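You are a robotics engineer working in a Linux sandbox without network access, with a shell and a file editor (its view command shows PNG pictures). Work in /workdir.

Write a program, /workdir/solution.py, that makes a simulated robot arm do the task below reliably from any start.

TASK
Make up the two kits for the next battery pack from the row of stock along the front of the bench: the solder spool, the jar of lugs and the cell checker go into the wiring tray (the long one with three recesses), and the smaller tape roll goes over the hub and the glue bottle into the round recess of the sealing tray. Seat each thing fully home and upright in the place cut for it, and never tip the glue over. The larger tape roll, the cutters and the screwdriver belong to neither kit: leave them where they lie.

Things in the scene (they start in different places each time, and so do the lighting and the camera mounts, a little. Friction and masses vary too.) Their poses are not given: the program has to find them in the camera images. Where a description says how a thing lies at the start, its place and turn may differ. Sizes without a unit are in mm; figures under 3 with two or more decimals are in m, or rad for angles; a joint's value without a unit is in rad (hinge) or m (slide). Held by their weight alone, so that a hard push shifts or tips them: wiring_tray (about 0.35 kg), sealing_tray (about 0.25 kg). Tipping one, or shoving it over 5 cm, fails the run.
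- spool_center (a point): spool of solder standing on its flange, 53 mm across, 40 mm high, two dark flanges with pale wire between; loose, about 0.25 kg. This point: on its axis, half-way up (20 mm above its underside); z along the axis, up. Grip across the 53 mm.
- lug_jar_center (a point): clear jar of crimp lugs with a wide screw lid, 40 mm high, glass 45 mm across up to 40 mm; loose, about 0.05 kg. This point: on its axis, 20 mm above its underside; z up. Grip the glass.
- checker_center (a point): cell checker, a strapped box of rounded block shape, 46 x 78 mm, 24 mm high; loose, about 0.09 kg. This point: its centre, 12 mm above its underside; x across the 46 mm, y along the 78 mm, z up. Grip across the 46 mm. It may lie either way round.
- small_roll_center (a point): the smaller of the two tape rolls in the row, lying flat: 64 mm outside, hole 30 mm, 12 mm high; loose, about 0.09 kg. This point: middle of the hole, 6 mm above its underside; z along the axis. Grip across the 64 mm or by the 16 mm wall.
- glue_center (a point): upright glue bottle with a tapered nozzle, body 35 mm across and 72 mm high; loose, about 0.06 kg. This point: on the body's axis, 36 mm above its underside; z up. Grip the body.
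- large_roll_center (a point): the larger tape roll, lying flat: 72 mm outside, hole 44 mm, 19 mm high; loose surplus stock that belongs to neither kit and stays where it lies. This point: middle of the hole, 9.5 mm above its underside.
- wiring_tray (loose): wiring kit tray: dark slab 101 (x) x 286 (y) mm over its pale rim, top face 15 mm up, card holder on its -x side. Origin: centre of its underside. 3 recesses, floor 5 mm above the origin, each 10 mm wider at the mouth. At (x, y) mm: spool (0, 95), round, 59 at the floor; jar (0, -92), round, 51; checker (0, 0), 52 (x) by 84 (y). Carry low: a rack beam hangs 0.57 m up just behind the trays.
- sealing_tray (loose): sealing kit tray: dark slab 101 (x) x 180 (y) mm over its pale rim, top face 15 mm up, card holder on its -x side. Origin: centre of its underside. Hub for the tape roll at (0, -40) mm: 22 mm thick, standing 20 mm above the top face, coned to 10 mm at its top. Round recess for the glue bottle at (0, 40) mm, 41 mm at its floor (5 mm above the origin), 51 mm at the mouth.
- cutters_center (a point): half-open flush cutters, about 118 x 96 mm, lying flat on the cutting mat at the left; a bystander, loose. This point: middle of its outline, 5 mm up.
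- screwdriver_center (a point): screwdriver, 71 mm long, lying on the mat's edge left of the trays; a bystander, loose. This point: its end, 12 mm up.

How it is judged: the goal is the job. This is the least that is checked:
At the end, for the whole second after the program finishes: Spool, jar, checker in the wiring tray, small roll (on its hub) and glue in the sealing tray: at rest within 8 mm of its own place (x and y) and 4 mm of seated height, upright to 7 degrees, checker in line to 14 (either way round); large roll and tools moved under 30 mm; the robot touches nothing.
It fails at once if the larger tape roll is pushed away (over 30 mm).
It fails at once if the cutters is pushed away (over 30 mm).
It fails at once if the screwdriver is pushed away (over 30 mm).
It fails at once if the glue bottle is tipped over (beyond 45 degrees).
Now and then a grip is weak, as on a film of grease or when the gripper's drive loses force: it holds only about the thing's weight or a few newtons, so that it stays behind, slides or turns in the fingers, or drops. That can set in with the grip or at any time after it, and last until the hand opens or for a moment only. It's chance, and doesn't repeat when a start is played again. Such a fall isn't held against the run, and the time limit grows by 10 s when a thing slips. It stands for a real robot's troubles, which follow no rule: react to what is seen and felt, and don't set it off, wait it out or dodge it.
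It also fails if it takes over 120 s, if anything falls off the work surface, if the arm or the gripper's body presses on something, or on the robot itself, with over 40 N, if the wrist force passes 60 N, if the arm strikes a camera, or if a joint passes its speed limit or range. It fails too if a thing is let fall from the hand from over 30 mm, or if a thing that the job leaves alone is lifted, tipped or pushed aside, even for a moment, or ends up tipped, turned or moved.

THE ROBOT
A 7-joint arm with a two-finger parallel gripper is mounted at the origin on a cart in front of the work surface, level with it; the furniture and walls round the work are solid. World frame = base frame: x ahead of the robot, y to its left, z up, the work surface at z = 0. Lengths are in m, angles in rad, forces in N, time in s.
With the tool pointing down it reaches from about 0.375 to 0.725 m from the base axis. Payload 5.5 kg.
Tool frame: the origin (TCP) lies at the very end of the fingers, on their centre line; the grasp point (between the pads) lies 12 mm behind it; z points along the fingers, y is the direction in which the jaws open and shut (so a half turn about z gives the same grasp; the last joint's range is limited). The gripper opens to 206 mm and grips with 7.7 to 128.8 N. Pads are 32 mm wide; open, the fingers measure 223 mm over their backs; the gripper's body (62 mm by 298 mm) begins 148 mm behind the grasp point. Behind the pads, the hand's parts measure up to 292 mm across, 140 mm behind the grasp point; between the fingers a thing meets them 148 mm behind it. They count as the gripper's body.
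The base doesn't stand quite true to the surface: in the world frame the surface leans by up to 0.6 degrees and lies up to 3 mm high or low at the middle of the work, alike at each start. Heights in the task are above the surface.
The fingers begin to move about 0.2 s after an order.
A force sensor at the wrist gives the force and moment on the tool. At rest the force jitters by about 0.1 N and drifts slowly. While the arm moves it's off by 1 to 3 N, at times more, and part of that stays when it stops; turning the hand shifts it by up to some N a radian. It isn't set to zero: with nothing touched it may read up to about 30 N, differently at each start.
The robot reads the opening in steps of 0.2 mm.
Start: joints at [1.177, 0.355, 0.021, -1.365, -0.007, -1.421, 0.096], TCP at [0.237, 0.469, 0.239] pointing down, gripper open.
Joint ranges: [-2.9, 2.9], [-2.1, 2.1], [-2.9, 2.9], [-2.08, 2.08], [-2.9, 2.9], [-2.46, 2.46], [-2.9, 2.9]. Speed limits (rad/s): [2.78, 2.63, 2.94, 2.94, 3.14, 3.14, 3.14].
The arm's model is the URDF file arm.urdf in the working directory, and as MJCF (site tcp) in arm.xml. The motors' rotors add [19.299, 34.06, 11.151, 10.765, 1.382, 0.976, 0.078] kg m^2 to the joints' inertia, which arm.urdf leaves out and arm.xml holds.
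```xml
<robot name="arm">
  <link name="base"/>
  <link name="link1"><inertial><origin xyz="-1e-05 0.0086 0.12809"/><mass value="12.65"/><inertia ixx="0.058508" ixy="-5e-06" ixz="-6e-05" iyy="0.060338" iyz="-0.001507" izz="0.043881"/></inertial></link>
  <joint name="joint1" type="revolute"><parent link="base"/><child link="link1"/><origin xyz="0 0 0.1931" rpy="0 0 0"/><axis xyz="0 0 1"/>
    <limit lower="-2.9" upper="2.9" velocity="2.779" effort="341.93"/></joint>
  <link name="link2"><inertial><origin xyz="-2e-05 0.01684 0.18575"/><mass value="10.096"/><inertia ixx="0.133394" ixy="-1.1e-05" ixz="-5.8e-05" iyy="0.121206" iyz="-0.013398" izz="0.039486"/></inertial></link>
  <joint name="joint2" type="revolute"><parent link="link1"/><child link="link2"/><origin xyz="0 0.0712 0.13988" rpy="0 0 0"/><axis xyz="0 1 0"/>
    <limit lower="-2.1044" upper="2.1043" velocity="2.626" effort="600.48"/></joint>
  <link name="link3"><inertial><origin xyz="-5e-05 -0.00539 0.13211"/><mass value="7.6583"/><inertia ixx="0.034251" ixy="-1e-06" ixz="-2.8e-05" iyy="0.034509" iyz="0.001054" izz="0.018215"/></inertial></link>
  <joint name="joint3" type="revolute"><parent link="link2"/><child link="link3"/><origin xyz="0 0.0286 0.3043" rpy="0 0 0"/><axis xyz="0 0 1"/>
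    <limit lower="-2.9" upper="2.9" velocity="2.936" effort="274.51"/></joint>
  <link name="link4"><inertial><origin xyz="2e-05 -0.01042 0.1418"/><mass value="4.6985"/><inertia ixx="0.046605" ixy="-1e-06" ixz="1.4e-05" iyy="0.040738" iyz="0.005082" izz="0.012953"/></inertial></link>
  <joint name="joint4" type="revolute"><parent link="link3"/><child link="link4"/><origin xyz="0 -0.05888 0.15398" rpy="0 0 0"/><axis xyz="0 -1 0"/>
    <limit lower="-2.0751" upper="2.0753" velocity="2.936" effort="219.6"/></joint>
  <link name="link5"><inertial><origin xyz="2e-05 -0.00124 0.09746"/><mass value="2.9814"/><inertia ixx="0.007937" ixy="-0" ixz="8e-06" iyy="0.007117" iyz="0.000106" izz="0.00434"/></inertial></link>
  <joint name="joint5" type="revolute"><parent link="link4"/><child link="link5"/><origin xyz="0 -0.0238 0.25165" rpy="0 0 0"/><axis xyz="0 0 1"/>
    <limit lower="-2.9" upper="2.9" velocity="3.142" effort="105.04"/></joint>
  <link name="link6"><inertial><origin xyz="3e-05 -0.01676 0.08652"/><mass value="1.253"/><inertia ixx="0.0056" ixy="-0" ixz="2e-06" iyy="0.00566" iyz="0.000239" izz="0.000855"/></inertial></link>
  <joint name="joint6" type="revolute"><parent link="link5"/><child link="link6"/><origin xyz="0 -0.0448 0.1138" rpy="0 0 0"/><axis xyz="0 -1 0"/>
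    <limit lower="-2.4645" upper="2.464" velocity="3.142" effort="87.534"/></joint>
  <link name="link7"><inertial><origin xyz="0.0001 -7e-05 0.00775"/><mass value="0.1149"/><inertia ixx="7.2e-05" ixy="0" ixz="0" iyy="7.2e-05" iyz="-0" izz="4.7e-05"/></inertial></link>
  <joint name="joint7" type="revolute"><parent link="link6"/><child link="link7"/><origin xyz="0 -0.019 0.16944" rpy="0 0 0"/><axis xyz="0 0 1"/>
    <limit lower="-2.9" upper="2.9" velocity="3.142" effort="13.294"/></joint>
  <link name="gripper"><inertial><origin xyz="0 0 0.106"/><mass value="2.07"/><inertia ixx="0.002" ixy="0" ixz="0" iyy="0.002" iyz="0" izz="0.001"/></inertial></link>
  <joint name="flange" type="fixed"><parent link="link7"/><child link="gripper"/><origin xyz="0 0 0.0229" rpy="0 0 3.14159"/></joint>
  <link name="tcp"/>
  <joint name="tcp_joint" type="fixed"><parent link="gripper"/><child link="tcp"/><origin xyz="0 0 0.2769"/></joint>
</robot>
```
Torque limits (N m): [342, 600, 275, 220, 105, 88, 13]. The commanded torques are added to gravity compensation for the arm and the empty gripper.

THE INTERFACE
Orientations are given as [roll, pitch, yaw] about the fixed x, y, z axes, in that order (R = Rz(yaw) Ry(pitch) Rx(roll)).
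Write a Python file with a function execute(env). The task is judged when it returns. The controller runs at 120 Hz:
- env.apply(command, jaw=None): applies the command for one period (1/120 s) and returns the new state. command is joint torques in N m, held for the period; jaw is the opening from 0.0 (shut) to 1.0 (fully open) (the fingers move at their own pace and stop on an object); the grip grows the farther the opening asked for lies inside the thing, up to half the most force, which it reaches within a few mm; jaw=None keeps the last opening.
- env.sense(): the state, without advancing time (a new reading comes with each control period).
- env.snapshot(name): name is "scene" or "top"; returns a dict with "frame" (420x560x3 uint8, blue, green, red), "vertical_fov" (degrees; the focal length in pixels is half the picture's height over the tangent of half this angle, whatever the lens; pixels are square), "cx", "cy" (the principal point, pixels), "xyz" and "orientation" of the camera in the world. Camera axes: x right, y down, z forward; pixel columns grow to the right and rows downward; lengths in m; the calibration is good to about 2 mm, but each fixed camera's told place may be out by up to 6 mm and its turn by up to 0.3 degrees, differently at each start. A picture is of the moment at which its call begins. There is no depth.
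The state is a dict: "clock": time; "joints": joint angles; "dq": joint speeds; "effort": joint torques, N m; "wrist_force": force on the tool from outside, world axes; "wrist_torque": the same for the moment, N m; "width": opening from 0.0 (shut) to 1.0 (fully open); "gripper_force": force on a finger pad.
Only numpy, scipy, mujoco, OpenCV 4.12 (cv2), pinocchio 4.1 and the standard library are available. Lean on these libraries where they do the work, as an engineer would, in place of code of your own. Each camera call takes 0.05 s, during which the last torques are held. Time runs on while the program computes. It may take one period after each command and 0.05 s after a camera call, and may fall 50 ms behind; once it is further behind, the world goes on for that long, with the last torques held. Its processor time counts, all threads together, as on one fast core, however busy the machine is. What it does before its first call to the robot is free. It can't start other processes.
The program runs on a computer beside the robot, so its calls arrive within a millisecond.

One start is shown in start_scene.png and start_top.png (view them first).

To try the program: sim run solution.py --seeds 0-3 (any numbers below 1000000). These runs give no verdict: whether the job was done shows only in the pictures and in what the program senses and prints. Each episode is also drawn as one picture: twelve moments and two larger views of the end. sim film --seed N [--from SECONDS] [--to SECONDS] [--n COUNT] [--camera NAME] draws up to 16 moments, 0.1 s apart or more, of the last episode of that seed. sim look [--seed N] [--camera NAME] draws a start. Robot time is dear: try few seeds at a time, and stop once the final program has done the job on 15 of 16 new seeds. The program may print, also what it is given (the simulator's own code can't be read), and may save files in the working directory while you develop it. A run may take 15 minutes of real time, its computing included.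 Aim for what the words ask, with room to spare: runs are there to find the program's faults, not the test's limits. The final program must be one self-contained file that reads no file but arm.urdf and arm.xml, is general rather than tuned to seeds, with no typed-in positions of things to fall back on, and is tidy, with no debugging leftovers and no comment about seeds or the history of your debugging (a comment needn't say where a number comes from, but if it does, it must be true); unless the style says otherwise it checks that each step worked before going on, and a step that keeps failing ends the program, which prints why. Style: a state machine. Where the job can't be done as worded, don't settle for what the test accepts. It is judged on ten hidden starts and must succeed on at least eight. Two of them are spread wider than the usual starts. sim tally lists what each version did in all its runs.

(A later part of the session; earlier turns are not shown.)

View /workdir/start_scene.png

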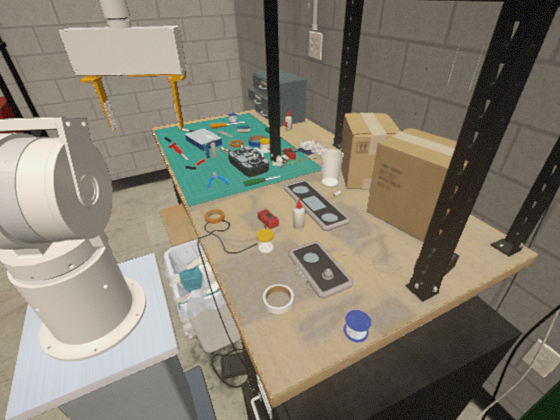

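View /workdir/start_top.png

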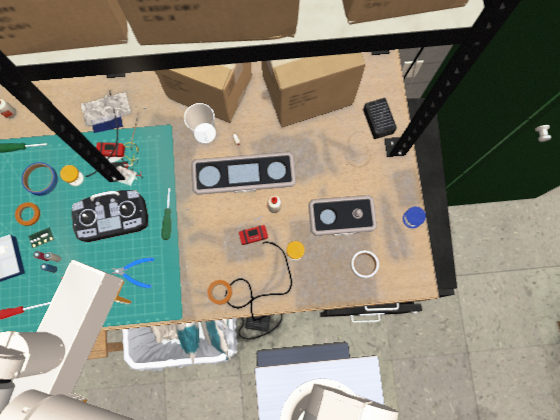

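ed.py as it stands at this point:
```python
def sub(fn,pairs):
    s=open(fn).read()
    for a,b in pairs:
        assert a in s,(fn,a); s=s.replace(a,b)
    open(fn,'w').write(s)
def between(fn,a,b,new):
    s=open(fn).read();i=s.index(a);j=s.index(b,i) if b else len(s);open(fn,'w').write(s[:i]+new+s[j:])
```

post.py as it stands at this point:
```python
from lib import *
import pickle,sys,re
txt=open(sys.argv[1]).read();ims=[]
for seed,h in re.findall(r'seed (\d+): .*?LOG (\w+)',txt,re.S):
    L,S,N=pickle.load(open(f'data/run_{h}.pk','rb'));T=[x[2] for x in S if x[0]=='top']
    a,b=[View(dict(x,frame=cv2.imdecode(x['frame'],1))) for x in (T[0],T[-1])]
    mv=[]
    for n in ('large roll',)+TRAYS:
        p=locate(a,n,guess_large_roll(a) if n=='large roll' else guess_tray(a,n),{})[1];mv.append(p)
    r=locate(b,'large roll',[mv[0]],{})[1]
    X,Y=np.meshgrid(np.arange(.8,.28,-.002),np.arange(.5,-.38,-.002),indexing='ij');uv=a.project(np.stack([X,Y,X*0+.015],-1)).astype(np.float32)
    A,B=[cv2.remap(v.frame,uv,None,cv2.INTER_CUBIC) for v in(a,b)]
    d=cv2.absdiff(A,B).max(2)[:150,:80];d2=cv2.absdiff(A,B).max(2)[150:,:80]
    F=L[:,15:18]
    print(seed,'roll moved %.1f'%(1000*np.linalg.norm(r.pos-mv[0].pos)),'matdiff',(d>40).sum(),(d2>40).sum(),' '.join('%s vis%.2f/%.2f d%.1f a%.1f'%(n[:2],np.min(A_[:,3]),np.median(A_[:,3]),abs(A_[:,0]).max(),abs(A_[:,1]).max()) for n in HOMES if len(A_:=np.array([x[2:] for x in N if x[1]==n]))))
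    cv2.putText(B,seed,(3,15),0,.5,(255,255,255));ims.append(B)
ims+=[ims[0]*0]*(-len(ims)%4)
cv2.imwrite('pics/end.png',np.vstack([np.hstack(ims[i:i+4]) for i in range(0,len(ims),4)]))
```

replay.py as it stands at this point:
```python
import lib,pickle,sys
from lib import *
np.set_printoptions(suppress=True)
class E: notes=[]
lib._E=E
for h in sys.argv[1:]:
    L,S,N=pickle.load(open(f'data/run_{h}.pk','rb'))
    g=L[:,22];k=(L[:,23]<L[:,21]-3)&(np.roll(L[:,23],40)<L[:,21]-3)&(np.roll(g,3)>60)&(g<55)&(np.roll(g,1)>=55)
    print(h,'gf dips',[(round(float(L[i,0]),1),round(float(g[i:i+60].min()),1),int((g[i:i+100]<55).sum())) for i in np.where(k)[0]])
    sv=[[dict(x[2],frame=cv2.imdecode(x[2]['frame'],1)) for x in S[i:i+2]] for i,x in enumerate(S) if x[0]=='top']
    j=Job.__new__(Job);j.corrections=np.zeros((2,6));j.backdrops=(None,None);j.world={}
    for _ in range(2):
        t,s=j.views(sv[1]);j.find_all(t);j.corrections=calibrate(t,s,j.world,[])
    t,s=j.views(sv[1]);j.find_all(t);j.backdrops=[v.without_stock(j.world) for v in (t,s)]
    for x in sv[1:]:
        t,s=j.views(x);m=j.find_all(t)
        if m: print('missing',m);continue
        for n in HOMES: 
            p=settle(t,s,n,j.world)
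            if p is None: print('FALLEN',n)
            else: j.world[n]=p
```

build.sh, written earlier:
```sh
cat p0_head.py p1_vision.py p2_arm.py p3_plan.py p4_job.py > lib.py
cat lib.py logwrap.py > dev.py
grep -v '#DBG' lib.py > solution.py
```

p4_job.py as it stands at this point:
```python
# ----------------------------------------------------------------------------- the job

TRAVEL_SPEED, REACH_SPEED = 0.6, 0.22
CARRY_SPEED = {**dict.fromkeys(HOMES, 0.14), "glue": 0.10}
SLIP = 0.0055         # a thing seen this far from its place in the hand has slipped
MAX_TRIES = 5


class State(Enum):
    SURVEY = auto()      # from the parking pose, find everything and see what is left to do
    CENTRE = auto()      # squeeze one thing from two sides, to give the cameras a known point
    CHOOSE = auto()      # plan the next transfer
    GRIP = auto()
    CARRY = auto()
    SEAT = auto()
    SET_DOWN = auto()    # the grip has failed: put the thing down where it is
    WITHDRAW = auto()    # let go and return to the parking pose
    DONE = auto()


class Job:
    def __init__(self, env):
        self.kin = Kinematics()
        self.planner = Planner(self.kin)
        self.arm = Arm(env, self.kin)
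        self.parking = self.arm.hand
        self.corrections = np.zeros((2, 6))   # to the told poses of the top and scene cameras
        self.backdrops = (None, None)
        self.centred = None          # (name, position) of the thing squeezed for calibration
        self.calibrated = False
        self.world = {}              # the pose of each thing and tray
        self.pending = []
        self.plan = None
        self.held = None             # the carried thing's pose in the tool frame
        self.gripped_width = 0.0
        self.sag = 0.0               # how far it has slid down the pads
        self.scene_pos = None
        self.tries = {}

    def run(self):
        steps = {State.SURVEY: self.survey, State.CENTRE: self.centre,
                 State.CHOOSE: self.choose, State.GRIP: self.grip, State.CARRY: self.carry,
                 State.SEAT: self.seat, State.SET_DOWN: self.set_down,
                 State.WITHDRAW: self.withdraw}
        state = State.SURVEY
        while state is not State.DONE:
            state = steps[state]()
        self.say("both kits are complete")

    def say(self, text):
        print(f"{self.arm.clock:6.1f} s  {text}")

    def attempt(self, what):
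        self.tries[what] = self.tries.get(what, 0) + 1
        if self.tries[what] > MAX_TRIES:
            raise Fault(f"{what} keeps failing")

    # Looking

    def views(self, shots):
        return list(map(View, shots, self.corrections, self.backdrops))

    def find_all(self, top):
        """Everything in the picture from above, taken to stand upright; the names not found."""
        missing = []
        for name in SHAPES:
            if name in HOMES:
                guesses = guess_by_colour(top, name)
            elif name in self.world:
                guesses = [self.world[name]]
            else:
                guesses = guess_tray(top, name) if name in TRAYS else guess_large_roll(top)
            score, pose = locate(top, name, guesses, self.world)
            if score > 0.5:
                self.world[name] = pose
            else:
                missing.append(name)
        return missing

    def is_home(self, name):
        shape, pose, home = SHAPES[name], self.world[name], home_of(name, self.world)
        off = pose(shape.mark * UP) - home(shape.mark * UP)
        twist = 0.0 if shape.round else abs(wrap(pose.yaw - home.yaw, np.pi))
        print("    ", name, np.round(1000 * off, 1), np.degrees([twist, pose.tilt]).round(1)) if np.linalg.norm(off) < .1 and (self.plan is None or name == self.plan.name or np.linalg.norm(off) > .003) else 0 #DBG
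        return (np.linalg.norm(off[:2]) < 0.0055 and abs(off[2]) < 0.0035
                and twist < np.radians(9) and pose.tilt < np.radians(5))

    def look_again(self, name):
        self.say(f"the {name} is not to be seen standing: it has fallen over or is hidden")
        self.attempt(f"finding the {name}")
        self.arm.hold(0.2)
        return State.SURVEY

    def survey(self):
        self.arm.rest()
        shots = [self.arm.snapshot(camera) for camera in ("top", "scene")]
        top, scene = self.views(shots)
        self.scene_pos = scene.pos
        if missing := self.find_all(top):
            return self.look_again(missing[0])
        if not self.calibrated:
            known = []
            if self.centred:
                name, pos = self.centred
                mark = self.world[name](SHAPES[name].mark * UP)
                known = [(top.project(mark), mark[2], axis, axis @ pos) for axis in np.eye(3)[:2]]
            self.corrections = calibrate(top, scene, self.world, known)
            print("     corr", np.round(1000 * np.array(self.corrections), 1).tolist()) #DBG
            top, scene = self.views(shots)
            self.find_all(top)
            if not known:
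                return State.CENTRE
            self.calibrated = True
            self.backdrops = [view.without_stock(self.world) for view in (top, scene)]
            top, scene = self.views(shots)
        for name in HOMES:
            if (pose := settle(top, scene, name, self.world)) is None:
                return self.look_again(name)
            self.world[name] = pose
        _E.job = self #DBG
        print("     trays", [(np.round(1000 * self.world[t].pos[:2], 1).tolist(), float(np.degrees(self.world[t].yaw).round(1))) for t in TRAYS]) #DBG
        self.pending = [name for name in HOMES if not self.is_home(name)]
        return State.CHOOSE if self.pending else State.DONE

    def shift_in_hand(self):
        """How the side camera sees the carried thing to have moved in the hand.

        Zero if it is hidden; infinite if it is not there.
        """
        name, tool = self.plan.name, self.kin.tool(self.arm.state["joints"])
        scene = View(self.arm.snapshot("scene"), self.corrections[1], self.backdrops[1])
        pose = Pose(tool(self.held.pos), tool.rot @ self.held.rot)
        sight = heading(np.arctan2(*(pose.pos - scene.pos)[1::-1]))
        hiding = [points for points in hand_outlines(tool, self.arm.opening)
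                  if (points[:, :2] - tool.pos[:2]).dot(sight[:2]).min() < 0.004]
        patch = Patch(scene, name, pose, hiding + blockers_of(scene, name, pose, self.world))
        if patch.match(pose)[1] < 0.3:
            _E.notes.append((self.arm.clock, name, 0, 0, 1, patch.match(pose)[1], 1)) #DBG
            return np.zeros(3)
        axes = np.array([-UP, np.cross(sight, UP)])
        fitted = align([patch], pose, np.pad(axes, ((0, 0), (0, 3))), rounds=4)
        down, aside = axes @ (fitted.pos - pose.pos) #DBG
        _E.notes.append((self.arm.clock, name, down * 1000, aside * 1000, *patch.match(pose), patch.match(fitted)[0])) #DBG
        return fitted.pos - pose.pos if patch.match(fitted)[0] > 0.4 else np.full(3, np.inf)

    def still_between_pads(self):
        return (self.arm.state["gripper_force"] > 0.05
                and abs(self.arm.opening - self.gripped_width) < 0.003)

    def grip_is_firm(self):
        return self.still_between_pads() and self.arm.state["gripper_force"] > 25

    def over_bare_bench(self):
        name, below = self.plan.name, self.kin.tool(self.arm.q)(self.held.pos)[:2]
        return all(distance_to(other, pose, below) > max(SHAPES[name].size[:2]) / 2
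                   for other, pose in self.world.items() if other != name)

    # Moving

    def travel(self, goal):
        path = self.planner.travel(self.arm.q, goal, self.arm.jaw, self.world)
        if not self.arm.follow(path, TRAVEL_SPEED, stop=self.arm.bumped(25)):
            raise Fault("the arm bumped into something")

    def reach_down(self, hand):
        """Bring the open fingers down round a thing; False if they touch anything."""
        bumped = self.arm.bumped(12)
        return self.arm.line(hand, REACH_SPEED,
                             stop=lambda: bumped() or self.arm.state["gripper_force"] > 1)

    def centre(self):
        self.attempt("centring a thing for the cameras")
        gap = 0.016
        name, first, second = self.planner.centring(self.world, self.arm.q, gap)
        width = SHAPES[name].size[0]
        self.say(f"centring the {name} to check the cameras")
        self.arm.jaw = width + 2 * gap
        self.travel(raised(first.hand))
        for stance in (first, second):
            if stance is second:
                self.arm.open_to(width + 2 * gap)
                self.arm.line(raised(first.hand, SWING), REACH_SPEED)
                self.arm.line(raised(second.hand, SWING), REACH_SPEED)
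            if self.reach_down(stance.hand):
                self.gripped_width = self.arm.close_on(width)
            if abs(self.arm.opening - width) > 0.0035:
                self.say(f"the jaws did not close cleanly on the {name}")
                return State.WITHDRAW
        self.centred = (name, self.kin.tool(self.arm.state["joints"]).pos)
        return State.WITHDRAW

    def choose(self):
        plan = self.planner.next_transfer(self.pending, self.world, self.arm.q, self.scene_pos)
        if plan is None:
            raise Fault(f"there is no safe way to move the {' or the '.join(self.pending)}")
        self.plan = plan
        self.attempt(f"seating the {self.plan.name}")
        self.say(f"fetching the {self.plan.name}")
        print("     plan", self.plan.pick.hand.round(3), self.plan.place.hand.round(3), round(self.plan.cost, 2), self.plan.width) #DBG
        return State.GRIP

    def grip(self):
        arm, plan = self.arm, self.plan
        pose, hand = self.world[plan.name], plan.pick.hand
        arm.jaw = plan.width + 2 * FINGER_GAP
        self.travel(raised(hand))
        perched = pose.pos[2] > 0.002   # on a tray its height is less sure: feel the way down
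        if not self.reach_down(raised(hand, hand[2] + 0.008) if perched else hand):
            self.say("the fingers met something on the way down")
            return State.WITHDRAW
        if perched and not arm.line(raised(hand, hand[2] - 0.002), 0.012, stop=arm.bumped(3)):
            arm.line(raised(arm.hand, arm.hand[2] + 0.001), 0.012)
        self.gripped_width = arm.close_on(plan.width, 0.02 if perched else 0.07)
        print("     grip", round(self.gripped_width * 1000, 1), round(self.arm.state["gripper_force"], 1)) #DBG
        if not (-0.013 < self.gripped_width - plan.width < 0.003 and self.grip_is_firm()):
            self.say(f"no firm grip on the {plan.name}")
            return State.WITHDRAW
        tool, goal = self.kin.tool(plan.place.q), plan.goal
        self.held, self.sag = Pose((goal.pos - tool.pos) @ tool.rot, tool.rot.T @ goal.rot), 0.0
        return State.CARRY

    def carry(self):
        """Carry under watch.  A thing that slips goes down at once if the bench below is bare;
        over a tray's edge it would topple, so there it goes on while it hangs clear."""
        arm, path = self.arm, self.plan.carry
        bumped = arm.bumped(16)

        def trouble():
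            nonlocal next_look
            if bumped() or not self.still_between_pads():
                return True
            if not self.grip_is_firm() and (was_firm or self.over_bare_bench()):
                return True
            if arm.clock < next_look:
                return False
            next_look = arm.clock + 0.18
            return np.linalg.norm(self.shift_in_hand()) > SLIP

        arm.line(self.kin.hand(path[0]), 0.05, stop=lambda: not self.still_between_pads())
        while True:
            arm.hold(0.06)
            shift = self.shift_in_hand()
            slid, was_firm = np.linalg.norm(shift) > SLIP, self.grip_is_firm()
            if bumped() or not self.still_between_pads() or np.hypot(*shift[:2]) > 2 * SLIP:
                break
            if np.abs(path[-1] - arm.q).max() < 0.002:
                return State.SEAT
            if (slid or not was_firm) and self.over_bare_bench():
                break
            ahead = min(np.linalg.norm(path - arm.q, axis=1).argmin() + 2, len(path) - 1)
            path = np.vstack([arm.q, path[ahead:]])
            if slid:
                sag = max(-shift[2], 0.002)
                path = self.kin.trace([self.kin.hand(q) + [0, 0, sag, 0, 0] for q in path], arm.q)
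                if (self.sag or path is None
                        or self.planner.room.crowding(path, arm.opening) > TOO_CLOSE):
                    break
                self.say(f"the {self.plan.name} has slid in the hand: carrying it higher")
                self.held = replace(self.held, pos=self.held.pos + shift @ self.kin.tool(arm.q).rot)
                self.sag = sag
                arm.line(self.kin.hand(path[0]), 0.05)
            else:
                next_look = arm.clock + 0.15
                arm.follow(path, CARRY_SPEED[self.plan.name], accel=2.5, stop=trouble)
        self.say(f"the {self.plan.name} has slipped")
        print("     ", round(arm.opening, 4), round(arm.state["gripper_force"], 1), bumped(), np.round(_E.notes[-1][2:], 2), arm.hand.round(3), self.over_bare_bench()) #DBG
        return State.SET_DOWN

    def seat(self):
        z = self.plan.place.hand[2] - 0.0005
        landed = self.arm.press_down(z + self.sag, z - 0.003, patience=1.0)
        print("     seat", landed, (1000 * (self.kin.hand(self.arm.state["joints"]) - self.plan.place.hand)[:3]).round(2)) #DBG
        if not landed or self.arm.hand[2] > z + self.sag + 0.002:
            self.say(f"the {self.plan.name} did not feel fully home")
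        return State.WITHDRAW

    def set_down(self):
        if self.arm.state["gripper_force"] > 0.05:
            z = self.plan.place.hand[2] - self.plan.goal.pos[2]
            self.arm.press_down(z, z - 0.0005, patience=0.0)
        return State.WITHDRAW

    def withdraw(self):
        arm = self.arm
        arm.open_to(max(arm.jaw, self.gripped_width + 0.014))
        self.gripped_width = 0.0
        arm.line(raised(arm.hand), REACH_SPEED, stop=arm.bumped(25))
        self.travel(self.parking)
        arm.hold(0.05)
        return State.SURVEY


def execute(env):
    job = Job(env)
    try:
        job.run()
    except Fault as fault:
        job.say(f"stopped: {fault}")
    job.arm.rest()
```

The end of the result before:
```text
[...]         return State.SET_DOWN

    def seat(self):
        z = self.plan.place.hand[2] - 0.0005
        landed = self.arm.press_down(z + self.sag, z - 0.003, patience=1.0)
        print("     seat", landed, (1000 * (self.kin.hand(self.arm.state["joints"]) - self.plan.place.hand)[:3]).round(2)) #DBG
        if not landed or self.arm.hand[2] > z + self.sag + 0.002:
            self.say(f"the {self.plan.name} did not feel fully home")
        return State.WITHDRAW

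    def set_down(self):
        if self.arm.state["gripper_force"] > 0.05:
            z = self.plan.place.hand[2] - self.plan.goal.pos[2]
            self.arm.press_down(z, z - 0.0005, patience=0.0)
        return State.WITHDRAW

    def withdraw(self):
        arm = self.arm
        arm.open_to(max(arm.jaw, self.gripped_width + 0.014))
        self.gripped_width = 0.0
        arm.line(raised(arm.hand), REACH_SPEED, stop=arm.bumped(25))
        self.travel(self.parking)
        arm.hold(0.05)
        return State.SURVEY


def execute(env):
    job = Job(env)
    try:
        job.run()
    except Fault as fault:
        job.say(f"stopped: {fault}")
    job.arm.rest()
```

```bash
cd /workdir; python3 - <<'E'
from ed import *
sub('p4_job.py',[("""        bumped = arm.bumped(16)

        def trouble""","""
        def trouble"""),("""stop=lambda: not self.still_between_pads())
""","""stop=lambda: not self.still_between_pads())
        bumped = arm.bumped(16)
"""),
("""        if not landed or self.arm.hand[2] > z + self.sag + 0.002:
""","""        if landed and self.arm.hand[2] < z + self.sag + 0.002:
            self.felt_home.add(self.plan.name)
        else:
"""),("        self.pending = []\n","        self.pending = []            # the things that are not yet home\n        self.felt_home = set()       # those that touched down at their seated height\n"),
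("        self.plan = plan\n","        self.plan = plan\n        self.felt_home.discard(plan.name)\n"),
("""        return (np.linalg.norm(off[:2]) < 0.0055 and abs(off[2]) < 0.0035
""","""        height_slack = 0.005 if name in self.felt_home else 0.0035   # touch is the finer gauge
        return (np.linalg.norm(off[:2]) < 0.0055 and abs(off[2]) < height_slack
"""),
("""        plan = self.planner.next_transfer(self.pending,""","""        names = sorted(self.pending, key=lambda name: self.tries.get(f"seating the {name}", 0) > 2)
        plan = self.planner.next_transfer(names,""")])
E
sh build.sh; cat dev.py - > stg.py <<'E'

_nt=Planner.next_transfer;_f=[]
def _n(s,names,world,q,c):
    if not _f:
        _f.append(1);return s.transfer('checker',handy_spot('checker',world),world,q,c,True)
    return _nt(s,names,world,q,c)
Planner.next_transfer=_n
E
sim run stg.py --seeds 12 > o3.txt; sim run dev.py --seeds 100-107 >> o3.txt; grep -v -E "corr|trays|drawn|printed|plan|grip [0-9.]+ 64" o3.txt; python3 post.py o3.txt; python3 replay.py $(grep LOG o3.txt | awk '{print $2}') | grep dips
```

View /workdir/pics/end.png

```text
seed 12: ran (92.43 s, 3.31 s of it while the program computed)
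  peaks (forces smoothed over 0.04 s; joint_speed as a share of its limit): {'wrist_N': 24.12, 'joint_speed': 0.65}
       0.1 s  centring the jar to check the cameras
         settle jar [ 4.707e+02  2.481e+02 -1.000e-01] [468.2 239.2   1.4] 11.5 0.144 [0.95, 0.67]
       9.7 s  fetching the checker
         seat True [-0.17  0.11  0.48]
         settle jar [ 4.707e+02  2.482e+02 -1.000e-01] [468.4 239.4   1.4] 11.2 0.134 [0.96, 0.68]
      18.2 s  fetching the spool
         seat True [ 0.11 -0.05 -0.54]
         settle jar [ 4.707e+02  2.482e+02 -1.000e-01] [467.7 239.4   1.5] 11.4 0.124 [0.96, 0.68]
         spool [ 0.2 -0.4 -0.6] [0. 0.]
      29.6 s  fetching the jar
         seat True [ 0.14 -0.11  1.97]
         jar [ 2.2 -1.6  1.4] [0. 0.]
      42.5 s  fetching the roll
         seat True [ 0.09 -0.01 -0.61]
         roll [-0.1 -0.5  1. ] [0. 0.]
      55.9 s  fetching the glue
         seat True [ 0.14 -0.11 -1.43]
         jar [ 2.3 -1.6  1.3] [0. 0.]
         glue [ 0.6 -0.3 -2.1] [0. 0.]
      68.0 s  fetching the checker
         seat True [ 0.1   0.06 -0.25]
         jar [ 2.3 -1.6  1.3] [0. 0.]
      79.0 s  fetching the checker
         seat True [ 0.11  0.05 -0.73]
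         checker [ 0.5 -0.3  1.7] [1.3 0. ]
         jar [ 2.2 -1.7  1.2] [0. 0.]
      90.4 s  both kits are complete
    LOG eaf2e1
1 run
seed 100: ran (111.63 s, 3.85 s of it while the program computed)
  peaks (forces smoothed over 0.04 s; joint_speed as a share of its limit): {'wrist_N': 13.45, 'joint_speed': 0.65}
       0.1 s  centring the spool to check the cameras
       9.7 s  fetching the checker
      15.5 s  the checker has slipped
          0.0727 5.8 False [ 4.33 -0.58  0.79  0.75  0.91] [0.495 0.082 0.025 1.493 0.122] True
      18.6 s  fetching the checker
         seat True [ 0.04  0.01 -0.25]
         settle checker [657.2 172.1   5.7] [660.2 172.2   5.5] 12.7 0.045 [0.86, 0.87]
         checker [ 1.5 -0.3  0.7] [0.5 0. ]
      30.1 s  fetching the spool
         seat True [ 0.12  0.11 -0.65]
         settle checker [657.2 172.2   5.6] [659.9 172.1   5.8] 11.8 0.045 [0.87, 0.87]
         spool [ 0.2 -0.  -0. ] [0. 0.]
      40.0 s  fetching the jar
         seat True [ 0.12 -0.09 -1.31]
         settle checker [657.  172.1   5.9] [659.4 172.    6.1] 11.1 0.051 [0.87, 0.86]
         jar [ 0.4 -0.5 -0. ] [0. 0.]
      50.6 s  fetching the checker
         seat True [-0.07 -0.04  1.5 ]
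         settle checker [653.3 172.    6. ] [656.1 172.    6.8] 13.0 0.061 [0.86, 0.86]
         checker [-2.3 -0.6  1.5] [ 0.1 13. ]
      62.7 s  fetching the roll
         seat True [ 0.1   0.1  -0.85]
         settle checker [653.3 171.9   5.9] [656.1 171.9   6.6] 13.0 0.061 [0.86, 0.86]
         settle jar [646.   80.6   5.3] [640.9  83.8   5.6] 7.5 0.012 [0.91, 0.9]
         roll [ 0.  -0.2 -0.3] [0. 0.]
      75.6 s  fetching the glue
         seat True [ 0.1  -0.06 -0.88]
         settle checker [653.4 172.    5.9] [656.1 172.    6.6] 12.9 0.062 [0.86, 0.86]
         glue [ 0.6 -0.  -0.4] [0. 0.]
      89.3 s  fetching the checker
         grip 74.1 8.8
      94.7 s  no firm grip on the checker
         settle checker [653.3 171.9   6. ] [656.  171.7   6.5] 12.5 0.063 [0.86, 0.86]
         checker [-2.3 -0.7  1.2] [ 0.9 12.5]
      97.3 s  fetching the checker
         seat True [0.03 0.21 2.21]
     107.0 s  the checker did not feel fully home
         settle checker [654.2 172.5   5.4] [657.1 172.4   5.9] 14.2 0.059 [0.85, 0.86]
         checker [-1.5  0.1  0.6] [ 0.1 14.2]
     109.5 s  stopped: seating the checker keeps failing
    LOG 88d4af
seed 101: ran (106.13 s, 3.64 s of it while the program computed)
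  peaks (forces smoothed over 0.04 s; joint_speed as a share of its limit): {'wrist_N': 10.07, 'joint_speed': 0.65}
       0.1 s  centring the jar to check the cameras
      10.4 s  fetching the checker
      16.1 s  the checker has slipped
          0.0725 64.4 False [ 6.9  -0.58  0.63  0.34  0.88] [0.532 0.284 0.137 0.238 0.209] True
      26.6 s  fetching the checker
      32.1 s  the checker has slipped
          0.074 23.1 False [2.35 0.79 0.83 0.34 0.87] [0.531 0.284 0.138 0.235 0.209] True
      43.4 s  fetching the spool
         seat True [ 0.03 -0.07  0.17]
         spool [-0.6  0.4 -0.9] [0. 0.]
      55.6 s  fetching the jar
         seat True [ 0.16  0.12 -0.32]
         jar [0.  0.3 0.7] [0. 0.]
      67.1 s  fetching the roll
         seat True [ 0.05 -0.   -0.7 ]
         roll [-0.3  0.2  0.2] [0. 0.]
      77.4 s  fetching the glue
         grip 34.8 7.1
      80.3 s  no firm grip on the glue
      82.5 s  fetching the glue
         seat True [ 0.05  0.05 -0.41]
         glue [ 0.1  0.8 -0.9] [0. 0.]
      92.5 s  fetching the checker
         seat True [ 0.12  0.01 -1.05]
         checker [0.5 0.6 2. ] [0.1 0. ]
     104.1 s  both kits are complete
    LOG b4ad25
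seed 102: ran (73.55 s, 2.58 s of it while the program computed)
  peaks (forces smoothed over 0.04 s; joint_speed as a share of its limit): {'wrist_N': 11.75, 'joint_speed': 0.65}
       0.1 s  centring the spool to check the cameras
       9.9 s  fetching the checker
         seat True [ 0.12 -0.02 -0.53]
         checker [ 1.2 -0.6  0.6] [0.5 0. ]
      23.3 s  fetching the spool
         seat True [ 0.12 -0.04 -0.64]
         spool [ 1.3  0.  -1.1] [0. 0.]
      32.8 s  fetching the jar
         seat True [ 0.1  -0.06 -0.36]
         jar [ 1.2 -0.4 -0.2] [0. 0.]
      43.4 s  fetching the roll
         seat True [ 0.03  0.01 -0.08]
         roll [ 0.4 -0.7 -0. ] [0. 0.]
      54.0 s  fetching the glue
      57.4 s  the glue has slipped
          0.0346 16.6 False [ 1.12 -0.28  0.78  0.99  0.8 ] [0.36  0.261 0.024 1.396 0.   ] True
      60.8 s  fetching the glue
         seat True [-0.03  0.22 -1.05]
         glue [ 0.3 -0.6 -1.1] [0. 0.]
      71.7 s  both kits are complete
    LOG 007b54
seed 103: ran (68.01 s, 2.52 s of it while the program computed)
  peaks (forces smoothed over 0.04 s; joint_speed as a share of its limit): {'wrist_N': 9.58, 'joint_speed': 0.65}
       0.1 s  centring the spool to check the cameras
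      10.0 s  fetching the checker
         seat True [ 0.08  0.08 -0.56]
         checker [0.4 0.5 2.6] [0.2 0. ]
      21.5 s  fetching the spool
         seat True [ 0.06  0.06 -0.67]
         spool [ 0.2  0.2 -0.5] [0. 0.]
      31.0 s  fetching the jar
         seat True [ 0.03 -0.14 -2.11]
         jar [0.3 0.1 0.8] [0. 0.]
      45.4 s  fetching the roll
         seat True [-0.02  0.12 -0.27]
         roll [ 0.  -0.   0.2] [0. 0.]
      56.4 s  fetching the glue
         seat True [ 0.04  0.03 -0.8 ]
         glue [ 1.   0.8 -1.2] [0. 0.]
      66.2 s  both kits are complete
    LOG bab884
seed 104: ran (67.01 s, 2.37 s of it while the program computed)
  peaks (forces smoothed over 0.04 s; joint_speed as a share of its limit): {'wrist_N': 9.46, 'joint_speed': 0.65}
       0.1 s  centring the spool to check the cameras
       9.5 s  fetching the checker
         seat True [ 0.1   0.05 -0.52]
         checker [0.3 0.9 0.5] [0.2 0. ]
      21.1 s  fetching the spool
         seat True [ 0.01  0.1  -1.08]
         spool [ 0.4  0.6 -1.6] [0. 0.]
      30.9 s  fetching the jar
         seat True [ 0.08 -0.05 -0.43]
         jar [ 0.2 -0.2 -0.2] [0. 0.]
      40.9 s  fetching the roll
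         seat True [ 0.04 -0.1  -1.18]
         roll [-0.2  0.8  0.7] [0. 0.]
      54.2 s  fetching the glue
         seat True [ 0.08  0.05 -0.43]
         glue [ 0.1 -0.1 -0.4] [0. 0.]
      65.2 s  both kits are complete
    LOG 9e8280
seed 105: ran (76.96 s, 2.9 s of it while the program computed)
  peaks (forces smoothed over 0.04 s; joint_speed as a share of its limit): {'wrist_N': 11.66, 'joint_speed': 0.65}
       0.1 s  centring the jar to check the cameras
      10.3 s  fetching the spool
         seat True [ 0.1   0.04 -0.51]
         spool [-0.2 -0.  -0.2] [0. 0.]
      19.7 s  fetching the jar
         seat True [ 0.12 -0.02 -0.57]
         jar [-0.2 -0.5  0.6] [0. 0.]
      29.8 s  fetching the roll
         seat True [-0.03 -0.15 -1.68]
         roll [-1.4 -0.6  0.9] [0. 0.]
      43.6 s  fetching the glue
         seat True [ 0.07  0.05 -0.41]
         glue [-0.8 -0.1  0.4] [0. 0.]
      54.2 s  fetching the checker
         seat False [-0.05  0.11 -3.54]
      62.7 s  the checker did not feel fully home
      65.5 s  fetching the checker
         seat True [ 0.09  0.13 -0.71]
         checker [ 0.  -0.1  1. ] [0. 0.]
      75.1 s  both kits are complete
    LOG 381491
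seed 106: ran (77.63 s, 2.77 s of it while the program computed)
  peaks (forces smoothed over 0.04 s; joint_speed as a share of its limit): {'wrist_N': 20.73, 'joint_speed': 0.65}
       0.1 s  centring the jar to check the cameras
      10.4 s  fetching the checker
         seat True [ 0.03  0.14 -1.36]
         checker [-0.4  0.2  2.6] [0.4 0. ]
      23.8 s  fetching the spool
         seat True [ 0.04  0.06 -1.24]
         spool [ 0.1  0.8 -0.3] [0. 0.]
      35.3 s  fetching the jar
         seat True [-0.2   0.12  2.38]
      44.5 s  the jar did not feel fully home
         checker [-0.7  0.1  2.9] [0.5 0. ]
         jar [-0.6 -0.1  1. ] [0. 0.]
      47.6 s  fetching the roll
      51.4 s  the roll has slipped
          0.063 21.2 False [ 0.2  -0.39  0.88  0.85  0.88] [ 0.468 -0.042  0.012  1.047  0.   ] True
      55.3 s  fetching the roll
         seat True [ 0.04  0.1  -0.39]
         roll [-0.4  0.3 -0.1] [0. 0.]
      66.1 s  fetching the glue
         seat True [ 0.09 -0.06 -0.62]
         glue [-0.2  0.2 -0.4] [0. 0.]
      75.7 s  both kits are complete
    LOG a3cf6d
seed 107: ran (71.15 s, 2.58 s of it while the program computed)
  peaks (forces smoothed over 0.04 s; joint_speed as a share of its limit): {'wrist_N': 9.28, 'joint_speed': 0.65}
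       0.1 s  centring the jar to check the cameras
      10.3 s  fetching the checker
         seat True [-0.01  0.07  0.05]
         checker [-0.6 -0.3  1.2] [0.1 0. ]
      23.3 s  fetching the spool
         seat True [ 0.09  0.09 -0.32]
         spool [-1.8 -0.7  0.8] [0. 0.]
      35.9 s  fetching the jar
         seat True [ 0.15 -0.03 -0.52]
         jar [-0.5 -0.   0.2] [0. 0.]
      46.5 s  fetching the roll
         seat True [-0.   -0.1  -1.35]
         roll [-0.1  0.2 -0.1] [0. 0.]
      59.3 s  fetching the glue
         seat True [ 0.07 -0.07 -0.53]
         glue [-0.   0.4 -0.8] [0. 0.]
      69.2 s  both kits are complete
    LOG c40e29
8 run
12 roll moved 0.1 matdiff 0 127 ch vis0.29/0.41 d1.6 a2.0 sp vis0.41/0.58 d0.4 a1.4 ja vis0.00/0.14 d1.7 a2.7 ro vis0.45/0.73 d1.7 a1.8 gl vis0.28/0.55 d1.9 a2.8
100 roll moved 0.0 matdiff 0 237 ch vis0.03/0.36 d4.3 a3.6 sp vis0.59/0.71 d1.3 a1.6 ja vis0.54/0.57 d1.2 a2.8 ro vis0.32/0.45 d1.6 a2.2 gl vis0.13/0.47 d1.6 a1.6
101 roll moved 0.1 matdiff 0 194 ch vis0.19/0.35 d6.9 a6.3 sp vis0.71/0.74 d1.0 a1.6 ja vis0.00/0.16 d0.5 a0.7 ro vis0.73/0.80 d0.9 a1.3 gl vis0.00/0.16 d1.0 a1.0
102 roll moved 0.1 matdiff 0 106 ch vis0.02/0.67 d1.6 a2.0 sp vis0.67/0.75 d1.8 a1.0 ja vis0.63/0.68 d0.8 a1.4 ro vis0.79/0.82 d1.2 a0.9 gl vis0.98/0.99 d1.1 a0.8
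103 roll moved 0.0 matdiff 0 68 ch vis0.39/0.39 d1.7 a0.7 sp vis0.84/0.87 d1.4 a0.4 ja vis0.15/0.48 d2.6 a1.0 ro vis0.79/0.82 d0.6 a0.8 gl vis0.96/0.98 d2.2 a0.8
104 roll moved 0.0 matdiff 0 109 ch vis0.36/0.44 d1.5 a1.2 sp vis0.69/0.81 d0.6 a0.9 ja vis0.78/0.83 d0.4 a0.9 ro vis0.44/0.67 d2.6 a1.6 gl vis0.34/0.95 d1.0 a0.5
105 roll moved 0.0 matdiff 0 132 ch vis0.32/0.48 d0.5 a2.1 sp vis0.65/0.69 d0.2 a1.6 ja vis0.64/0.71 d0.5 a2.2 ro vis0.53/0.68 d1.5 a1.8 gl vis0.40/0.92 d0.8 a1.1
106 roll moved 0.1 matdiff 0 166 ch vis0.37/0.44 d2.3 a1.4 sp vis0.42/0.85 d2.3 a1.9 ja vis0.11/0.39 d2.9 a0.8 ro vis0.80/0.84 d0.6 a1.4 gl vis0.94/0.98 d0.6 a1.2
107 roll moved 0.0 matdiff 0 175 ch vis0.01/0.45 d0.9 a1.3 sp vis0.62/0.86 d1.1 a2.1 ja vis0.00/0.24 d0.4 a1.5 ro vis0.33/0.66 d1.5 a1.7 gl vis0.99/1.00 d1.0 a0.8
eaf2e1 gf dips []
88d4af gf dips [(15.3, 0.0, 100)]
b4ad25 gf dips [(15.0, 5.1, 17), (29.8, 23.1, 100), (80.2, 0.0, 100)]
007b54 gf dips [(6.9, 0.0, 100), (48.3, 36.5, 100), (57.3, 15.8, 100)]
bab884 gf dips []
9e8280 gf dips []
381491 gf dips [(58.3, 27.0, 100)]
a3cf6d gf dips [(38.9, 2.5, 16), (51.4, 19.7, 100)]
c40e29 gf dips []
```

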